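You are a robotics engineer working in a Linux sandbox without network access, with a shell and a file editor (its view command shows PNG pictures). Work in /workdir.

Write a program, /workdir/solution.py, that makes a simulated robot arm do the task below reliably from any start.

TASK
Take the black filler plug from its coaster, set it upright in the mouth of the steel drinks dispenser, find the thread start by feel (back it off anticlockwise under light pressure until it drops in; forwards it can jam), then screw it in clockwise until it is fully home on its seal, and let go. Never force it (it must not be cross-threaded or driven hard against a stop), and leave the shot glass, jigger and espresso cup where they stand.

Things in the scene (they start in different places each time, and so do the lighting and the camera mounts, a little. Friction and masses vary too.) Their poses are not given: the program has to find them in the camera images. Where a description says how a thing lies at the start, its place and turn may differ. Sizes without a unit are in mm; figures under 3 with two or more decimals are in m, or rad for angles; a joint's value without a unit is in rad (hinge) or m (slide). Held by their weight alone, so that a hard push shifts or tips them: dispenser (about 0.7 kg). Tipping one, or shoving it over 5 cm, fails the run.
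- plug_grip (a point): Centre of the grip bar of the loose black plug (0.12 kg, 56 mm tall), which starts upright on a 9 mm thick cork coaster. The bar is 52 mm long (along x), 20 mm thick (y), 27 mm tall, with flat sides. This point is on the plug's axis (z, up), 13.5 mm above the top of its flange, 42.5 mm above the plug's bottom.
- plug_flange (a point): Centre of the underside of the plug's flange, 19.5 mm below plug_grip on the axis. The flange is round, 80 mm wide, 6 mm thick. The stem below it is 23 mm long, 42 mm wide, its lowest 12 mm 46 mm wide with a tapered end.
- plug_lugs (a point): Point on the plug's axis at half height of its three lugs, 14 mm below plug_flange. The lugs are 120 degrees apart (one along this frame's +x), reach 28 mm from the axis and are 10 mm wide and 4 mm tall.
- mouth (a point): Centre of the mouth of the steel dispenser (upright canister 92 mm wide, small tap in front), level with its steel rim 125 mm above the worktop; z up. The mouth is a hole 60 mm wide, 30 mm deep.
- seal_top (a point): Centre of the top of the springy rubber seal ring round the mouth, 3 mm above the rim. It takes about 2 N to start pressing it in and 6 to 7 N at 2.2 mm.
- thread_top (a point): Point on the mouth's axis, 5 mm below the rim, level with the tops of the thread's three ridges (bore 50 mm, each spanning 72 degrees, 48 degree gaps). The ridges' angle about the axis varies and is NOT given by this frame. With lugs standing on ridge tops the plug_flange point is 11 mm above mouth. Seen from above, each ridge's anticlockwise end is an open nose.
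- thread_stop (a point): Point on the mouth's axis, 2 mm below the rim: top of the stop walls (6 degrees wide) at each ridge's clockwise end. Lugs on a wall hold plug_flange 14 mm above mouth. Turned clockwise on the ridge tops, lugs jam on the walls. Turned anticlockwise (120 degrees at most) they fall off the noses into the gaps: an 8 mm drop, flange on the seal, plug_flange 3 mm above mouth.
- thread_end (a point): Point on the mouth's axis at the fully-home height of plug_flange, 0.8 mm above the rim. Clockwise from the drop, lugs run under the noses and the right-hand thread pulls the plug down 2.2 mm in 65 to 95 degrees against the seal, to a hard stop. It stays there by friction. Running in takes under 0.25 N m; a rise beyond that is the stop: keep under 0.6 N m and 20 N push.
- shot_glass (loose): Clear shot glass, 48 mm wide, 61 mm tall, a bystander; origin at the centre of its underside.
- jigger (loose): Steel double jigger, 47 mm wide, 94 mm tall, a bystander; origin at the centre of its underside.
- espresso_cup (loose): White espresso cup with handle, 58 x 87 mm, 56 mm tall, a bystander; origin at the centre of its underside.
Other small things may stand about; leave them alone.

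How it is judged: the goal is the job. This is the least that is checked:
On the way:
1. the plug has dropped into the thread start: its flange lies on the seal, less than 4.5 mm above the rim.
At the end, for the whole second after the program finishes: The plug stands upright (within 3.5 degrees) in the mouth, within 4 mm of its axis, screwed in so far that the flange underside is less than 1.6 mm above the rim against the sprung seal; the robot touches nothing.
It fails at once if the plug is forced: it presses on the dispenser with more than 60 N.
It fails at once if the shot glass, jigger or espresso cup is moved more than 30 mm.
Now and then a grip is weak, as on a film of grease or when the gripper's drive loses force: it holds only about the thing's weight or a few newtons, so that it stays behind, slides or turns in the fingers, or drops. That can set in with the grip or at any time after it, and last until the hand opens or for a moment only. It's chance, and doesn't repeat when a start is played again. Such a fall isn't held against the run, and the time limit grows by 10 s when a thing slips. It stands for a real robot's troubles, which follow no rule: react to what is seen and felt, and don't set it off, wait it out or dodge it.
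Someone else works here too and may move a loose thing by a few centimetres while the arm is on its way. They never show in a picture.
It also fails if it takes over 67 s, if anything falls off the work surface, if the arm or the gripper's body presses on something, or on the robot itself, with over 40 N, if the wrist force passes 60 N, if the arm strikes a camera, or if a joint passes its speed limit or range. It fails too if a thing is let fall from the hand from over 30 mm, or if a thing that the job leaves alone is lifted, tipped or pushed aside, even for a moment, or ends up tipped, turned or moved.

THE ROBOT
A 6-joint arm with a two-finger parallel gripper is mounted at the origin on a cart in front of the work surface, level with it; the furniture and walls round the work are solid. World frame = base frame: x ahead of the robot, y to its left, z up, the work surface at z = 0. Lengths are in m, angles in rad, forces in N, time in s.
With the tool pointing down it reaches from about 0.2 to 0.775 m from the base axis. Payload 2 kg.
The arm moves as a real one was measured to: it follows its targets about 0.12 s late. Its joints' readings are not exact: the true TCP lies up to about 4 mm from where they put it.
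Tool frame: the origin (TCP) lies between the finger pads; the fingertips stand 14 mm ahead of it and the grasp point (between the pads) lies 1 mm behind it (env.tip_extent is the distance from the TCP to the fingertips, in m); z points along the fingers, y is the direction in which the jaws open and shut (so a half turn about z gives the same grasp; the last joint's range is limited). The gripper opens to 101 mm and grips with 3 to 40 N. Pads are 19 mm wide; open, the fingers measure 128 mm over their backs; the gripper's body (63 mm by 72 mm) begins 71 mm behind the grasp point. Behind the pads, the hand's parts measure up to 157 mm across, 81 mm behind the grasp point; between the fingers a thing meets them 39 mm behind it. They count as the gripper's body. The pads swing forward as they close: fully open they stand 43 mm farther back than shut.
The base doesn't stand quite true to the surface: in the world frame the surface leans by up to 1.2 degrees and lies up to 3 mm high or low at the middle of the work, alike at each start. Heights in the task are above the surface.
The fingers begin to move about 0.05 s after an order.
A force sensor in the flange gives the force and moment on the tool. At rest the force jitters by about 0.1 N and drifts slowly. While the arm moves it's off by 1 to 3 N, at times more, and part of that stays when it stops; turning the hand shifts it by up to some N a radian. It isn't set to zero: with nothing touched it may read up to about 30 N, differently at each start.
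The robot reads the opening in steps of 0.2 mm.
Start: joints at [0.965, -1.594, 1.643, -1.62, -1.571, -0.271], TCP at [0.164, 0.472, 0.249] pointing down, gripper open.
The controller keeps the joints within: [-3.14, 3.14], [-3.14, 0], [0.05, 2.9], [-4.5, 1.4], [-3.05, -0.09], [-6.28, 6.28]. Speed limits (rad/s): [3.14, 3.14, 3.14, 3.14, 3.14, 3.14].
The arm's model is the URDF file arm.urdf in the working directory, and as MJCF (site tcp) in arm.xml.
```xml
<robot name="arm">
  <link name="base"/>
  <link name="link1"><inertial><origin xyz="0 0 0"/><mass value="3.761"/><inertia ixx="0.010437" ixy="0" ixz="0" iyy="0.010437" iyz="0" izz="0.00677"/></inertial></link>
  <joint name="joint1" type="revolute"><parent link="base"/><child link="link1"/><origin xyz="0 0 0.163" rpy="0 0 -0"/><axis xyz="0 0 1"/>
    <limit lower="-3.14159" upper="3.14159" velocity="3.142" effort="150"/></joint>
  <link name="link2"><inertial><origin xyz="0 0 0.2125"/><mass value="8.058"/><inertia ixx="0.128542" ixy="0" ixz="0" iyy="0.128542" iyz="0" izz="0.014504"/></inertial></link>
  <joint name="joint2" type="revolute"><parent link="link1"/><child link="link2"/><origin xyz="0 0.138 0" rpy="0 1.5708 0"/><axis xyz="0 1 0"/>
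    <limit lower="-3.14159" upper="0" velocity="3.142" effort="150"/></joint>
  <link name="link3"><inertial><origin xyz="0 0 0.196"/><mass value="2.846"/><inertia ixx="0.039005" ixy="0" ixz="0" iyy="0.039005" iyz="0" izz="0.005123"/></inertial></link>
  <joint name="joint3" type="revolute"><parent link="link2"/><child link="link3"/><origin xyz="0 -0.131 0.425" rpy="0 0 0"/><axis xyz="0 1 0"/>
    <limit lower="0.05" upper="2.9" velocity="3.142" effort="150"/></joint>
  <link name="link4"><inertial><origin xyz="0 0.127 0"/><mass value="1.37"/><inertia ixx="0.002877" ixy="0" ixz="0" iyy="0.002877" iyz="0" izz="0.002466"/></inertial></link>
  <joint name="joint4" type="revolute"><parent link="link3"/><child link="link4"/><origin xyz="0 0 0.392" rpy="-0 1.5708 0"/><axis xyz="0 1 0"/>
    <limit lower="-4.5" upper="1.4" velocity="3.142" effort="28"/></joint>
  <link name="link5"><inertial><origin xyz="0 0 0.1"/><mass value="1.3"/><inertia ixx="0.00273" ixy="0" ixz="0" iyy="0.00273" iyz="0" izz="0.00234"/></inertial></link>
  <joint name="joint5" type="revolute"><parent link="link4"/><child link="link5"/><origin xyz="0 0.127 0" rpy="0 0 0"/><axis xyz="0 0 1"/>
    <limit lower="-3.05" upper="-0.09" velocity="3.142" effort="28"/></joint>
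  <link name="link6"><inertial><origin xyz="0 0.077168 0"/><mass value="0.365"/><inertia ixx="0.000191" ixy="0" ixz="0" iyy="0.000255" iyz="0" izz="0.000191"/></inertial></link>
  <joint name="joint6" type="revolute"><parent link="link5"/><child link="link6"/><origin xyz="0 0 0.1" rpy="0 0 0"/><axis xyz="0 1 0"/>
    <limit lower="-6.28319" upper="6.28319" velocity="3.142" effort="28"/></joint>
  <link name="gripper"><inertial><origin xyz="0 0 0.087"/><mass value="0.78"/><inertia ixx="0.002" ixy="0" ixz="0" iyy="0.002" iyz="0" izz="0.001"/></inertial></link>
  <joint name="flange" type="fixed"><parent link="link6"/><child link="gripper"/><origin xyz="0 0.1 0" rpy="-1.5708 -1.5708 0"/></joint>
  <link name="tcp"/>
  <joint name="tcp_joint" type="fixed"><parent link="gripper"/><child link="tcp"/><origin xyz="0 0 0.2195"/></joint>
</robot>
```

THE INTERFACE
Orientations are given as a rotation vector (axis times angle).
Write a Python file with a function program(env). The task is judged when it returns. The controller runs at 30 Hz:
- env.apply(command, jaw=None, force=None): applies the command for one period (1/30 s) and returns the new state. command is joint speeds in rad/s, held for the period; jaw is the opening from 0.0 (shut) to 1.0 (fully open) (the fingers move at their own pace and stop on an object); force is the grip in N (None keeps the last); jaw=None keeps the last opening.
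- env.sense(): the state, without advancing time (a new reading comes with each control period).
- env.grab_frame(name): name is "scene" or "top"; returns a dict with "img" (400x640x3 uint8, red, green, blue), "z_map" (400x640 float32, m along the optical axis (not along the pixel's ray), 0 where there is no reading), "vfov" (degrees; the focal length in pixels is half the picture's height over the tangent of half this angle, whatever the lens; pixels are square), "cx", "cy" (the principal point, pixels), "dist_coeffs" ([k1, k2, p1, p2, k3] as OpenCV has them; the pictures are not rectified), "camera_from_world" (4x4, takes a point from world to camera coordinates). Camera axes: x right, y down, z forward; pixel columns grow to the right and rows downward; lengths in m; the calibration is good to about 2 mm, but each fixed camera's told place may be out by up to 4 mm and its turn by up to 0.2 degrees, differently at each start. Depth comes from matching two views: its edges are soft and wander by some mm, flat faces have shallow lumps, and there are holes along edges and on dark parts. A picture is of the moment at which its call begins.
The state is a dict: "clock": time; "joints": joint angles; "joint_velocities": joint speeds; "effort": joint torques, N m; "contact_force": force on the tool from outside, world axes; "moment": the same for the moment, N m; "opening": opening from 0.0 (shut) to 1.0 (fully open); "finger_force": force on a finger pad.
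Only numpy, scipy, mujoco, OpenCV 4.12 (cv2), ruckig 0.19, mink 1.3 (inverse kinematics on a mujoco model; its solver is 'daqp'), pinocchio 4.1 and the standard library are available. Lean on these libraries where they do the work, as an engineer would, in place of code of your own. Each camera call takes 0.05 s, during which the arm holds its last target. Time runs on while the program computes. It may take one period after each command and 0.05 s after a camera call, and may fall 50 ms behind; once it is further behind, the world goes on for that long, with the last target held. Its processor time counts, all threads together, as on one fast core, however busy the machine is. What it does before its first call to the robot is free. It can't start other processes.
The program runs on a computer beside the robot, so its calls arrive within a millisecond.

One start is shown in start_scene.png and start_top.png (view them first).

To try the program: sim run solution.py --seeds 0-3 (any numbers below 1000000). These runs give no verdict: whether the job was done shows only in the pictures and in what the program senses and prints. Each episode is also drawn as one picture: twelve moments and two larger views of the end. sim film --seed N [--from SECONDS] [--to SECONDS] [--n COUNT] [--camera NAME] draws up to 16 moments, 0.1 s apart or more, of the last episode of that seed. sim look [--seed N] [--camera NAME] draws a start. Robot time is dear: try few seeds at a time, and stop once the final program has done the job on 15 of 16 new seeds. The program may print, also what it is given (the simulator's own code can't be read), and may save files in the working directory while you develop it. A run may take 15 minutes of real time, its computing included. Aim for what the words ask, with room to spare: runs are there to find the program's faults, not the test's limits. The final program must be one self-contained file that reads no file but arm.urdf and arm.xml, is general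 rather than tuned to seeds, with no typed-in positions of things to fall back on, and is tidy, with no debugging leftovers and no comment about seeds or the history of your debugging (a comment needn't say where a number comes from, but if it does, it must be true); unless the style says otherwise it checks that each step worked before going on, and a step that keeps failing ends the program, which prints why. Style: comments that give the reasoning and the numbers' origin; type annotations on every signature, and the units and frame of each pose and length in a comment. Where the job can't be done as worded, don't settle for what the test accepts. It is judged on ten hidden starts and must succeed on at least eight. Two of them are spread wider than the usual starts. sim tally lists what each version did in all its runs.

View /workdir/start_scene.png

View /workdir/start_top.png

```bash
cd /workdir; ls -la; cat arm.xml; sim --help; nproc; python -V
```

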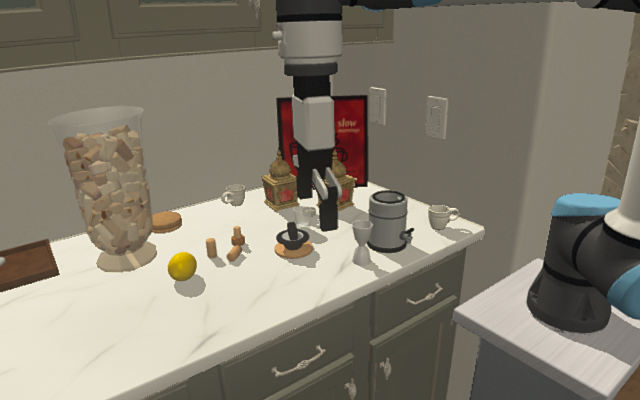

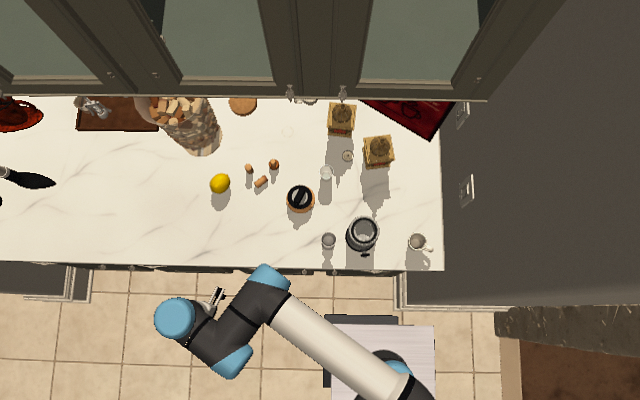

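```text
total 676
drwxr-xr-x  3 agent agent   4096 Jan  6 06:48 .
drwxr-xr-x 23 root  root    4096 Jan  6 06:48 ..
-rw-r--r--  1 agent agent   2854 Jan  1  1970 arm.urdf
-rw-r--r--  1 agent agent   1909 Jan  1  1970 arm.xml
drwxr-xr-x  2 agent agent   4096 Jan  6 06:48 pics
-rw-r--r--  1 agent agent 313889 Jan  1  1970 start_scene.png
-rw-r--r--  1 agent agent 356200 Jan  1  1970 start_top.png
<mujoco model="arm">
  <compiler angle="radian" eulerseq="XYZ"/>
  <worldbody>
    <body name="link1" pos="0 0 0.163" euler="0 0 -0">
      <joint name="joint1" axis="0 0 1" range="-3.14159 3.14159" armature="2.91"/>
      <inertial pos="0 0 0" mass="3.761" fullinertia="0.010437 0.010437 0.00677 0 0 0"/>
      <body name="link2" pos="0 0.138 0" euler="0 1.5708 0">
        <joint name="joint2" axis="0 1 0" range="-3.14159 0" armature="2.91"/>
        <inertial pos="0 0 0.2125" mass="8.058" fullinertia="0.128542 0.128542 0.014504 0 0 0"/>
        <body name="link3" pos="0 -0.131 0.425" euler="0 0 0">
          <joint name="joint3" axis="0 1 0" range="0.05 2.9" armature="2.58"/>
          <inertial pos="0 0 0.196" mass="2.846" fullinertia="0.039005 0.039005 0.005123 0 0 0"/>
          <body name="link4" pos="0 0 0.392" euler="-0 1.5708 0">
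            <joint name="joint4" axis="0 1 0" range="-4.5 1.4" armature="0.302"/>
            <inertial pos="0 0.127 0" mass="1.37" fullinertia="0.002877 0.002877 0.002466 0 0 0"/>
            <body name="link5" pos="0 0.127 0" euler="0 0 0">
              <joint name="joint5" axis="0 0 1" range="-3.05 -0.09" armature="0.297"/>
              <inertial pos="0 0 0.1" mass="1.3" fullinertia="0.00273 0.00273 0.00234 0 0 0"/>
              <body name="link6" pos="0 0 0.1" euler="0 0 0">
                <joint name="joint6" axis="0 1 0" range="-6.28319 6.28319" armature="0.292"/>
                <inertial pos="0 0.077168 0" mass="0.365" fullinertia="0.000191 0.000255 0.000191 0 0 0"/>
                <body name="gripper" pos="0 0.1 0" euler="-1.5708 -1.5708 0">
                  <inertial pos="0 0 0.087" mass="0.78" diaginertia="0.002 0.002 0.001"/>
                  <site name="tcp" pos="0 0 0.2195"/>
                </body>
              </body>
            </body>
          </body>
        </body>
      </body>
    </body>
  </worldbody>
</mujoco>usage: sim [-h] {run,look,film,tally} ...

positional arguments:
  {run,look,film,tally}

options:
  -h, --help            show this help message and exit
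4
Python 3.13.15
```

```bash
cd /workdir; sim run --help; sim look --help; sim film --help; mkdir -p data; cat > grab.py <<'E'
import numpy as np, pickle, time
def program(env):
    s=env.sense(); print(s, env.tip_extent)
    out={'s':s}
    for n in ('top','scene'):
        out[n]=[env.grab_frame(n) for _ in range(4)]
    f=out['top'][0]
    for n in ('top','scene'): print({k:v for k,v in out[n][0].items() if k not in('img','z_map')})
    pickle.dump(out,open('data/g_%d.pkl'%(time.time()*1000%1e9),'wb'))
E
sim run grab.py --seeds 0-7; ls data pics
```

```text
usage: sim run [-h] [--seeds SEEDS] [--film] program

positional arguments:
  program

options:
  -h, --help     show this help message and exit
  --seeds SEEDS
  --film
usage: sim look [-h] [--seed SEED] [--camera CAMERA]

options:
  -h, --help       show this help message and exit
  --seed SEED
  --camera CAMERA
usage: sim film [-h] [--seed SEED] [--from START] [--to STOP] [--n N]
                [--camera CAMERA]

options:
  -h, --help       show this help message and exit
  --seed SEED
  --from START
  --to STOP
  --n N
  --camera CAMERA
seed 0: ran (1.7 s)
  peaks (forces smoothed over 0.04 s; joint_speed as a share of its limit): {'wrist_N': 0.03, 'joint_speed': 0.0}
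  printed:
    {'clock': 0.0, 'joints': array([ 0.964692, -1.5939  ,  1.643412, -1.6203  , -1.5708  , -0.271308]), 'joint_velocities': array([ 1.48627784e-03, -9.59366835e-04, -3.40801199e-03, -1.16593271e-03,
           -2.71735845e-03, -2.06051531e-05]), 'effort': array([-7.74226454e-02, -2.08360899e+01, -2.25421821e+01, -2.42148166e+00,
            1.09717622e-02,  2.96225578e-03]), 'contact_force': array([  5.97501502,  11.42682349, -19.13628272]), 'moment': array([ 0.28560594, -0.35570892, -0.12242626]), 'finger_force': 0.0, 'opening': 1.0002678571428572} 0.014
    {'vfov': 45.80197111335224, 'cx': 317.46444457597414, 'cy': 201.87253514058548, 'dist_coeffs': array([-0.05418671,  0.        ,  0.        ,  0.        ,  0.        ]), 'camera_from_world': array([[-0.0022385 , -0.99979074,  0.0203338 ,  0.21096478],
           [-0.97804657, -0.00204816, -0.20837637,  0.52612416],
           [ 0.20837441, -0.02035386, -0.97783732,  1.4445262 ],
           [ 0.        ,  0.        ,  0.        ,  1.        ]])}
    {'vfov': 48.16851333202263, 'cx': 323.2750654162587, 'cy': 199.63886730102035, 'dist_coeffs': array([-0.09196918,  0.        ,  0.        ,  0.        ,  0.        ]), 'camera_from_world': array([[-0.64413369, -0.76485687, -0.00926052,  0.4513771 ],
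           [-0.28475175,  0.25100854, -0.92515467,  0.18219169],
           [ 0.70993537, -0.59328634, -0.37947739,  0.84131285],
           [ 0.        ,  0.        ,  0.        ,  1.        ]])}
seed 1: ran (1.7 s)
  peaks (forces smoothed over 0.04 s; joint_speed as a share of its limit): {'wrist_N': 0.03, 'joint_speed': 0.0}
  printed:
    {'clock': 0.0, 'joints': array([ 0.964704, -1.5939  ,  1.6434  , -1.6203  , -1.5708  , -0.271296]), 'joint_velocities': array([-8.50602499e-04,  6.87970826e-04, -2.90959570e-03,  9.98662174e-05,
            3.78545009e-03,  2.92800118e-03]), 'effort': array([-7.58126663e-02, -2.08458254e+01, -2.25385075e+01, -2.42037909e+00,
            1.91758573e-02,  6.90626420e-03]), 'contact_force': array([  1.68585262, -10.93427529,  -4.93564879]), 'moment': array([-0.11543178,  0.0456256 , -0.12902956]), 'finger_force': 0.0, 'opening': 1.0002678571428572} 0.014
    {'vfov': 45.80197111335224, 'cx': 317.46444457597414, 'cy': 201.87253514058548, 'dist_coeffs': array([-0.05418671,  0.        ,  0.        ,  0.        ,  0.        ]), 'camera_from_world': array([[-0.01902358, -0.99956237,  0.02265335,  0.19959122],
           [-0.98228507,  0.01446049, -0.18683399,  0.49221673],
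           [ 0.18642464, -0.0258063 , -0.98213028,  1.45370804],
           [ 0.        ,  0.        ,  0.        ,  1.        ]])}
    {'vfov': 48.16851333202263, 'cx': 323.2750654162587, 'cy': 199.63886730102035, 'dist_coeffs': array([-0.09196918,  0.        ,  0.        ,  0.        ,  0.        ]), 'camera_from_world': array([[-0.61630738, -0.78741359,  0.01204347,  0.48946801],
           [-0.30843605,  0.22728455, -0.9236931 ,  0.1989338 ],
           [ 0.72459121, -0.57299351, -0.38294388,  0.83130461],
           [ 0.        ,  0.        ,  0.        ,  1.        ]])}
seed 2: ran (1.7 s)
  peaks (forces smoothed over 0.04 s; joint_speed as a share of its limit): {'wrist_N': 0.03, 'joint_speed': 0.0}
  printed:
    {'clock': 0.0, 'joints': array([ 0.964704, -1.5939  ,  1.6434  , -1.6203  , -1.5708  , -0.271296]), 'joint_velocities': array([-0.00127202, -0.00142191,  0.00212509,  0.00145978,  0.00214801,
           -0.00250544]), 'effort': array([-7.73959744e-02, -2.08523698e+01, -2.25424722e+01, -2.42162966e+00,
            1.16454285e-02, -5.35540716e-03]), 'contact_force': array([ -0.44724742,  -4.13313486, -16.43308555]), 'moment': array([ 0.14283428,  0.2241332 , -0.05915427]), 'finger_force': 0.0, 'opening': 1.0002678571428572} 0.014
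    {'vfov': 45.80197111335224, 'cx': 317.46444457597414, 'cy': 201.87253514058548, 'dist_coeffs': array([-0.05418671,  0.        ,  0.        ,  0.        ,  0.        ]), 'camera_from_world': array([[-0.02458884, -0.99962796,  0.01180393,  0.21049838],
           [-0.97886376,  0.02167672, -0.20336139,  0.5053468 ],
           [ 0.20302986, -0.01655486, -0.97903259,  1.47255609],
           [ 0.        ,  0.        ,  0.        ,  1.        ]])}
    {'vfov': 48.16851333202263, 'cx': 323.2750654162587, 'cy': 199.63886730102035, 'dist_coeffs': array([-0.09196918,  0.        ,  0.        ,  0.        ,  0.        ]), 'camera_from_world': array([[-0.62496426, -0.78042603,  0.01883815,  0.4508356 ],
           [-0.31325661,  0.22860625, -0.92174263,  0.20007175],
           [ 0.71504543, -0.58195738, -0.38734435,  0.84341516],
           [ 0.        ,  0.        ,  0.        ,  1.        ]])}
seed 3: ran (1.7 s)
  peaks (forces smoothed over 0.04 s; joint_speed as a share of its limit): {'wrist_N': 0.03, 'joint_speed': 0.0}
  printed:
    {'clock': 0.0, 'joints': array([ 0.964704, -1.5939  ,  1.6434  , -1.6203  , -1.570788, -0.271296]), 'joint_velocities': array([-0.00182854,  0.00178071,  0.00034595,  0.00213247, -0.00056721,
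           -0.00171185]), 'effort': array([-8.36098385e-02, -2.08633649e+01, -2.25441448e+01, -2.41330036e+00,
            1.51488603e-02, -1.07213862e-03]), 'contact_force': array([5.40591365, 0.01591719, 0.57839032]), 'moment': array([-0.00179362, -0.07105782, -0.03254181]), 'finger_force': 0.0, 'opening': 1.0002678571428572} 0.014
    {'vfov': 45.80197111335224, 'cx': 317.46444457597414, 'cy': 201.87253514058548, 'dist_coeffs': array([-0.05418671,  0.        ,  0.        ,  0.        ,  0.        ]), 'camera_from_world': array([[-0.01233446, -0.9998349 ,  0.01334321,  0.20532314],
           [-0.98119553,  0.00953177, -0.19278093,  0.5065028 ],
           [ 0.19262191, -0.01547014, -0.9811511 ,  1.47008246],
           [ 0.        ,  0.        ,  0.        ,  1.        ]])}
    {'vfov': 48.16851333202263, 'cx': 323.2750654162587, 'cy': 199.63886730102035, 'dist_coeffs': array([-0.09196918,  0.        ,  0.        ,  0.        ,  0.        ]), 'camera_from_world': array([[-0.6106167 , -0.79098446,  0.03861125,  0.46725334],
           [-0.32361747,  0.20472991, -0.92377346,  0.22159777],
           [ 0.72278557, -0.57656677, -0.38098789,  0.83948018],
           [ 0.        ,  0.        ,  0.        ,  1.        ]])}
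seed 4: ran (1.7 s)
  peaks (forces smoothed over 0.04 s; joint_speed as a share of its limit): {'wrist_N': 0.03, 'joint_speed': 0.0}
  printed:
    {'clock': 0.0, 'joints': array([ 0.964704, -1.5939  ,  1.6434  , -1.6203  , -1.5708  , -0.271296]), 'joint_velocities': array([-0.00057292,  0.00089249, -0.00098507, -0.00126791, -0.00145934,
            0.00078324]), 'effort': array([-7.86907395e-02, -2.08581302e+01, -2.25441780e+01, -2.41868548e+00,
            5.00581357e-03, -4.07018183e-03]), 'contact_force': array([-13.49680378,  -1.16309846,  -4.06289166]), 'moment': array([ 0.01190608,  0.41974923, -0.14748534]), 'finger_force': 0.0, 'opening': 1.0002678571428572} 0.014
    {'vfov': 45.80197111335224, 'cx': 317.46444457597414, 'cy': 201.87253514058548, 'dist_coeffs': array([-0.05418671,  0.        ,  0.        ,  0.        ,  0.        ]), 'camera_from_world': array([[-0.06709159, -0.99765743,  0.0133557 ,  0.22224238],
           [-0.9754787 ,  0.06277608, -0.21095134,  0.51747857],
           [ 0.20961875, -0.02718126, -0.97740532,  1.43898784],
           [ 0.        ,  0.        ,  0.        ,  1.        ]])}
    {'vfov': 48.16851333202263, 'cx': 323.2750654162587, 'cy': 199.63886730102035, 'dist_coeffs': array([-0.09196918,  0.        ,  0.        ,  0.        ,  0.        ]), 'camera_from_world': array([[-0.62854702, -0.77743912,  0.02273887,  0.47289557],
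           [-0.32227834,  0.23372616, -0.91733786,  0.20342549],
           [ 0.70785967, -0.58391823, -0.39745967,  0.85583445],
           [ 0.        ,  0.        ,  0.        ,  1.        ]])}
seed 5: ran (1.7 s)
  peaks (forces smoothed over 0.04 s; joint_speed as a share of its limit): {'wrist_N': 0.03, 'joint_speed': 0.0}
  printed:
    {'clock': 0.0, 'joints': array([ 0.964704, -1.5939  ,  1.6434  , -1.620312, -1.5708  , -0.271308]), 'joint_velocities': array([ 7.14680891e-04,  3.65872345e-03, -1.67138251e-03, -2.77565032e-03,
            1.14188811e-03, -7.37380971e-05]), 'effort': array([-7.79563725e-02, -2.08717373e+01, -2.25516143e+01, -2.41526357e+00,
            3.01317849e-03,  3.44900283e-03]), 'contact_force': array([  2.59105388, -13.431578  ,  -2.63488182]), 'moment': array([-0.80249228, -0.26588358,  0.55823643]), 'finger_force': 0.0, 'opening': 1.0002678571428572} 0.014
    {'vfov': 45.80197111335224, 'cx': 317.46444457597414, 'cy': 201.87253514058548, 'dist_coeffs': array([-0.05418671,  0.        ,  0.        ,  0.        ,  0.        ]), 'camera_from_world': array([[-0.03355689, -0.99931551,  0.01557052,  0.21173135],
           [-0.97623695,  0.02943668, -0.21469721,  0.51169833],
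           [ 0.21409191, -0.02240508, -0.97655653,  1.4700347 ],
           [ 0.        ,  0.        ,  0.        ,  1.        ]])}
    {'vfov': 48.16851333202263, 'cx': 323.2750654162587, 'cy': 199.63886730102035, 'dist_coeffs': array([-0.09196918,  0.        ,  0.        ,  0.        ,  0.        ]), 'camera_from_world': array([[-0.61903461, -0.78535262,  0.00417349,  0.49196376],
           [-0.28006035,  0.21577962, -0.93541721,  0.21401269],
           [ 0.7337318 , -0.58022446, -0.35352118,  0.83569707],
           [ 0.        ,  0.        ,  0.        ,  1.        ]])}
seed 6: ran (1.7 s)
  peaks (forces smoothed over 0.04 s; joint_speed as a share of its limit): {'wrist_N': 0.03, 'joint_speed': 0.0}
  printed:
    {'clock': 0.0, 'joints': array([ 0.964692, -1.5939  ,  1.6434  , -1.6203  , -1.570812, -0.271296]), 'joint_velocities': array([-0.00203043,  0.00300581,  0.00022508, -0.00153474, -0.00098224,
            0.00103535]), 'effort': array([-8.09993635e-02, -2.08589138e+01, -2.25429634e+01, -2.41172801e+00,
            1.87507255e-02,  3.31237912e-03]), 'contact_force': array([-5.94118564, 15.22438745,  1.69002568]), 'moment': array([0.39569956, 0.13691266, 0.10411735]), 'finger_force': 0.0, 'opening': 1.0002678571428572} 0.014
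    {'vfov': 45.80197111335224, 'cx': 317.46444457597414, 'cy': 201.87253514058548, 'dist_coeffs': array([-0.05418671,  0.        ,  0.        ,  0.        ,  0.        ]), 'camera_from_world': array([[ 0.05409818, -0.99822821,  0.02477569,  0.16080357],
           [-0.97838778, -0.05794945, -0.19849237,  0.5144979 ],
           [ 0.19957642, -0.01350216, -0.97978923,  1.47359274],
           [ 0.        ,  0.        ,  0.        ,  1.        ]])}
    {'vfov': 48.16851333202263, 'cx': 323.2750654162587, 'cy': 199.63886730102035, 'dist_coeffs': array([-0.09196918,  0.        ,  0.        ,  0.        ,  0.        ]), 'camera_from_world': array([[-0.63706993, -0.770795  , -0.00412043,  0.48708358],
           [-0.29093151,  0.24540122, -0.92473623,  0.20658143],
           [ 0.71379322, -0.58792288, -0.38058629,  0.85142746],
           [ 0.        ,  0.        ,  0.        ,  1.        ]])}
seed 7: ran (1.7 s)
  peaks (forces smoothed over 0.04 s; joint_speed as a share of its limit): {'wrist_N': 0.03, 'joint_speed': 0.0}
  printed:
    {'clock': 0.0, 'joints': array([ 0.964692, -1.5939  ,  1.6434  , -1.620312, -1.5708  , -0.271308]), 'joint_velocities': array([-0.00155114,  0.00021992,  0.00015468,  0.00054485,  0.00290248,
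           -0.00197398]), 'effort': array([-7.88835187e-02, -2.08505433e+01, -2.25489810e+01, -2.40464766e+00,
            5.95665948e-03, -1.03323000e-02]), 'contact_force': array([  3.20320327, -10.6889116 ,   1.17679983]), 'moment': array([-0.22470525, -0.07071734,  0.00426289]), 'finger_force': 0.0, 'opening': 1.0002678571428572} 0.014
    {'vfov': 45.80197111335224, 'cx': 317.46444457597414, 'cy': 201.87253514058548, 'dist_coeffs': array([-0.05418671,  0.        ,  0.        ,  0.        ,  0.        ]), 'camera_from_world': array([[-0.01625891, -0.99903349,  0.04083798,  0.18140988],
           [-0.98114064,  0.00807319, -0.19312655,  0.50390058],
           [ 0.1926102 , -0.04320783, -0.98032362,  1.44979958],
           [ 0.        ,  0.        ,  0.        ,  1.        ]])}
    {'vfov': 48.16851333202263, 'cx': 323.2750654162587, 'cy': 199.63886730102035, 'dist_coeffs': array([-0.09196918,  0.        ,  0.        ,  0.        ,  0.        ]), 'camera_from_world': array([[-0.62114652, -0.78368514,  0.00382025,  0.46142088],
           [-0.2754642 ,  0.21376331, -0.93724315,  0.21375793],
           [ 0.73368691, -0.58321766, -0.34865554,  0.8362467 ],
           [ 0.        ,  0.        ,  0.        ,  1.        ]])}
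8 run
data:
g_218126230.pkl
g_218126268.pkl
g_218126490.pkl
g_218126710.pkl
g_218143263.pkl
g_218143400.pkl
g_218143490.pkl
g_218144794.pkl

pics:
```

```bash
cd /workdir; cat > v.py <<'E'
import pickle,glob,numpy as np,cv2
D=[pickle.load(open(f,'rb')) for f in sorted(glob.glob('data/g_*'))]
ims=[cv2.resize(d['top'][0]['img'][80:290,170:470],None,fx=2,fy=2,interpolation=cv2.INTER_CUBIC) for d in D]
cv2.imwrite('pics/a.png',np.vstack([np.hstack(ims[i:i+3]) if i<6 else np.hstack(ims[6:]+[ims[0]*0]) for i in (0,3,6)])[...,::-1])
ims=[cv2.resize(d['scene'][0]['img'][120:330,190:490],None,fx=2,fy=2,interpolation=cv2.INTER_CUBIC) for d in D]
cv2.imwrite('pics/b.png',np.vstack([np.hstack(ims[i:i+3]) if i<6 else np.hstack(ims[6:]+[ims[0]*0]) for i in (0,3,6)])[...,::-1])
for d in D:
  for c in('top','scene'):
    T=np.linalg.inv(d[c][0]['camera_from_world']);print(c,T[:3,3].round(3),end=' ')
  print()
E
python v.py; python -c "import matplotlib"
```

View /workdir/pics/a.png

View /workdir/pics/b.png

```text
top [0.216 0.23  1.515] scene [-0.239  0.817  0.496] 
top [0.201 0.224 1.542] scene [-0.259  0.797  0.503] 
top [0.214 0.241 1.518] scene [-0.255  0.799  0.492] 
top [0.216 0.223 1.537] scene [-0.25   0.808  0.506] 
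top [0.201 0.21  1.542] scene [-0.237  0.825  0.517] 
top [0.218 0.228 1.513] scene [-0.243  0.82   0.516] 
top [0.192 0.229 1.542] scene [-0.249  0.825  0.494] 
top [0.218 0.24  1.511] scene [-0.268  0.804  0.49 ] 
Traceback (most recent call last):
  File "<string>", line 1, in <module>
    import matplotlib
ModuleNotFoundError: No module named 'matplotlib'
```

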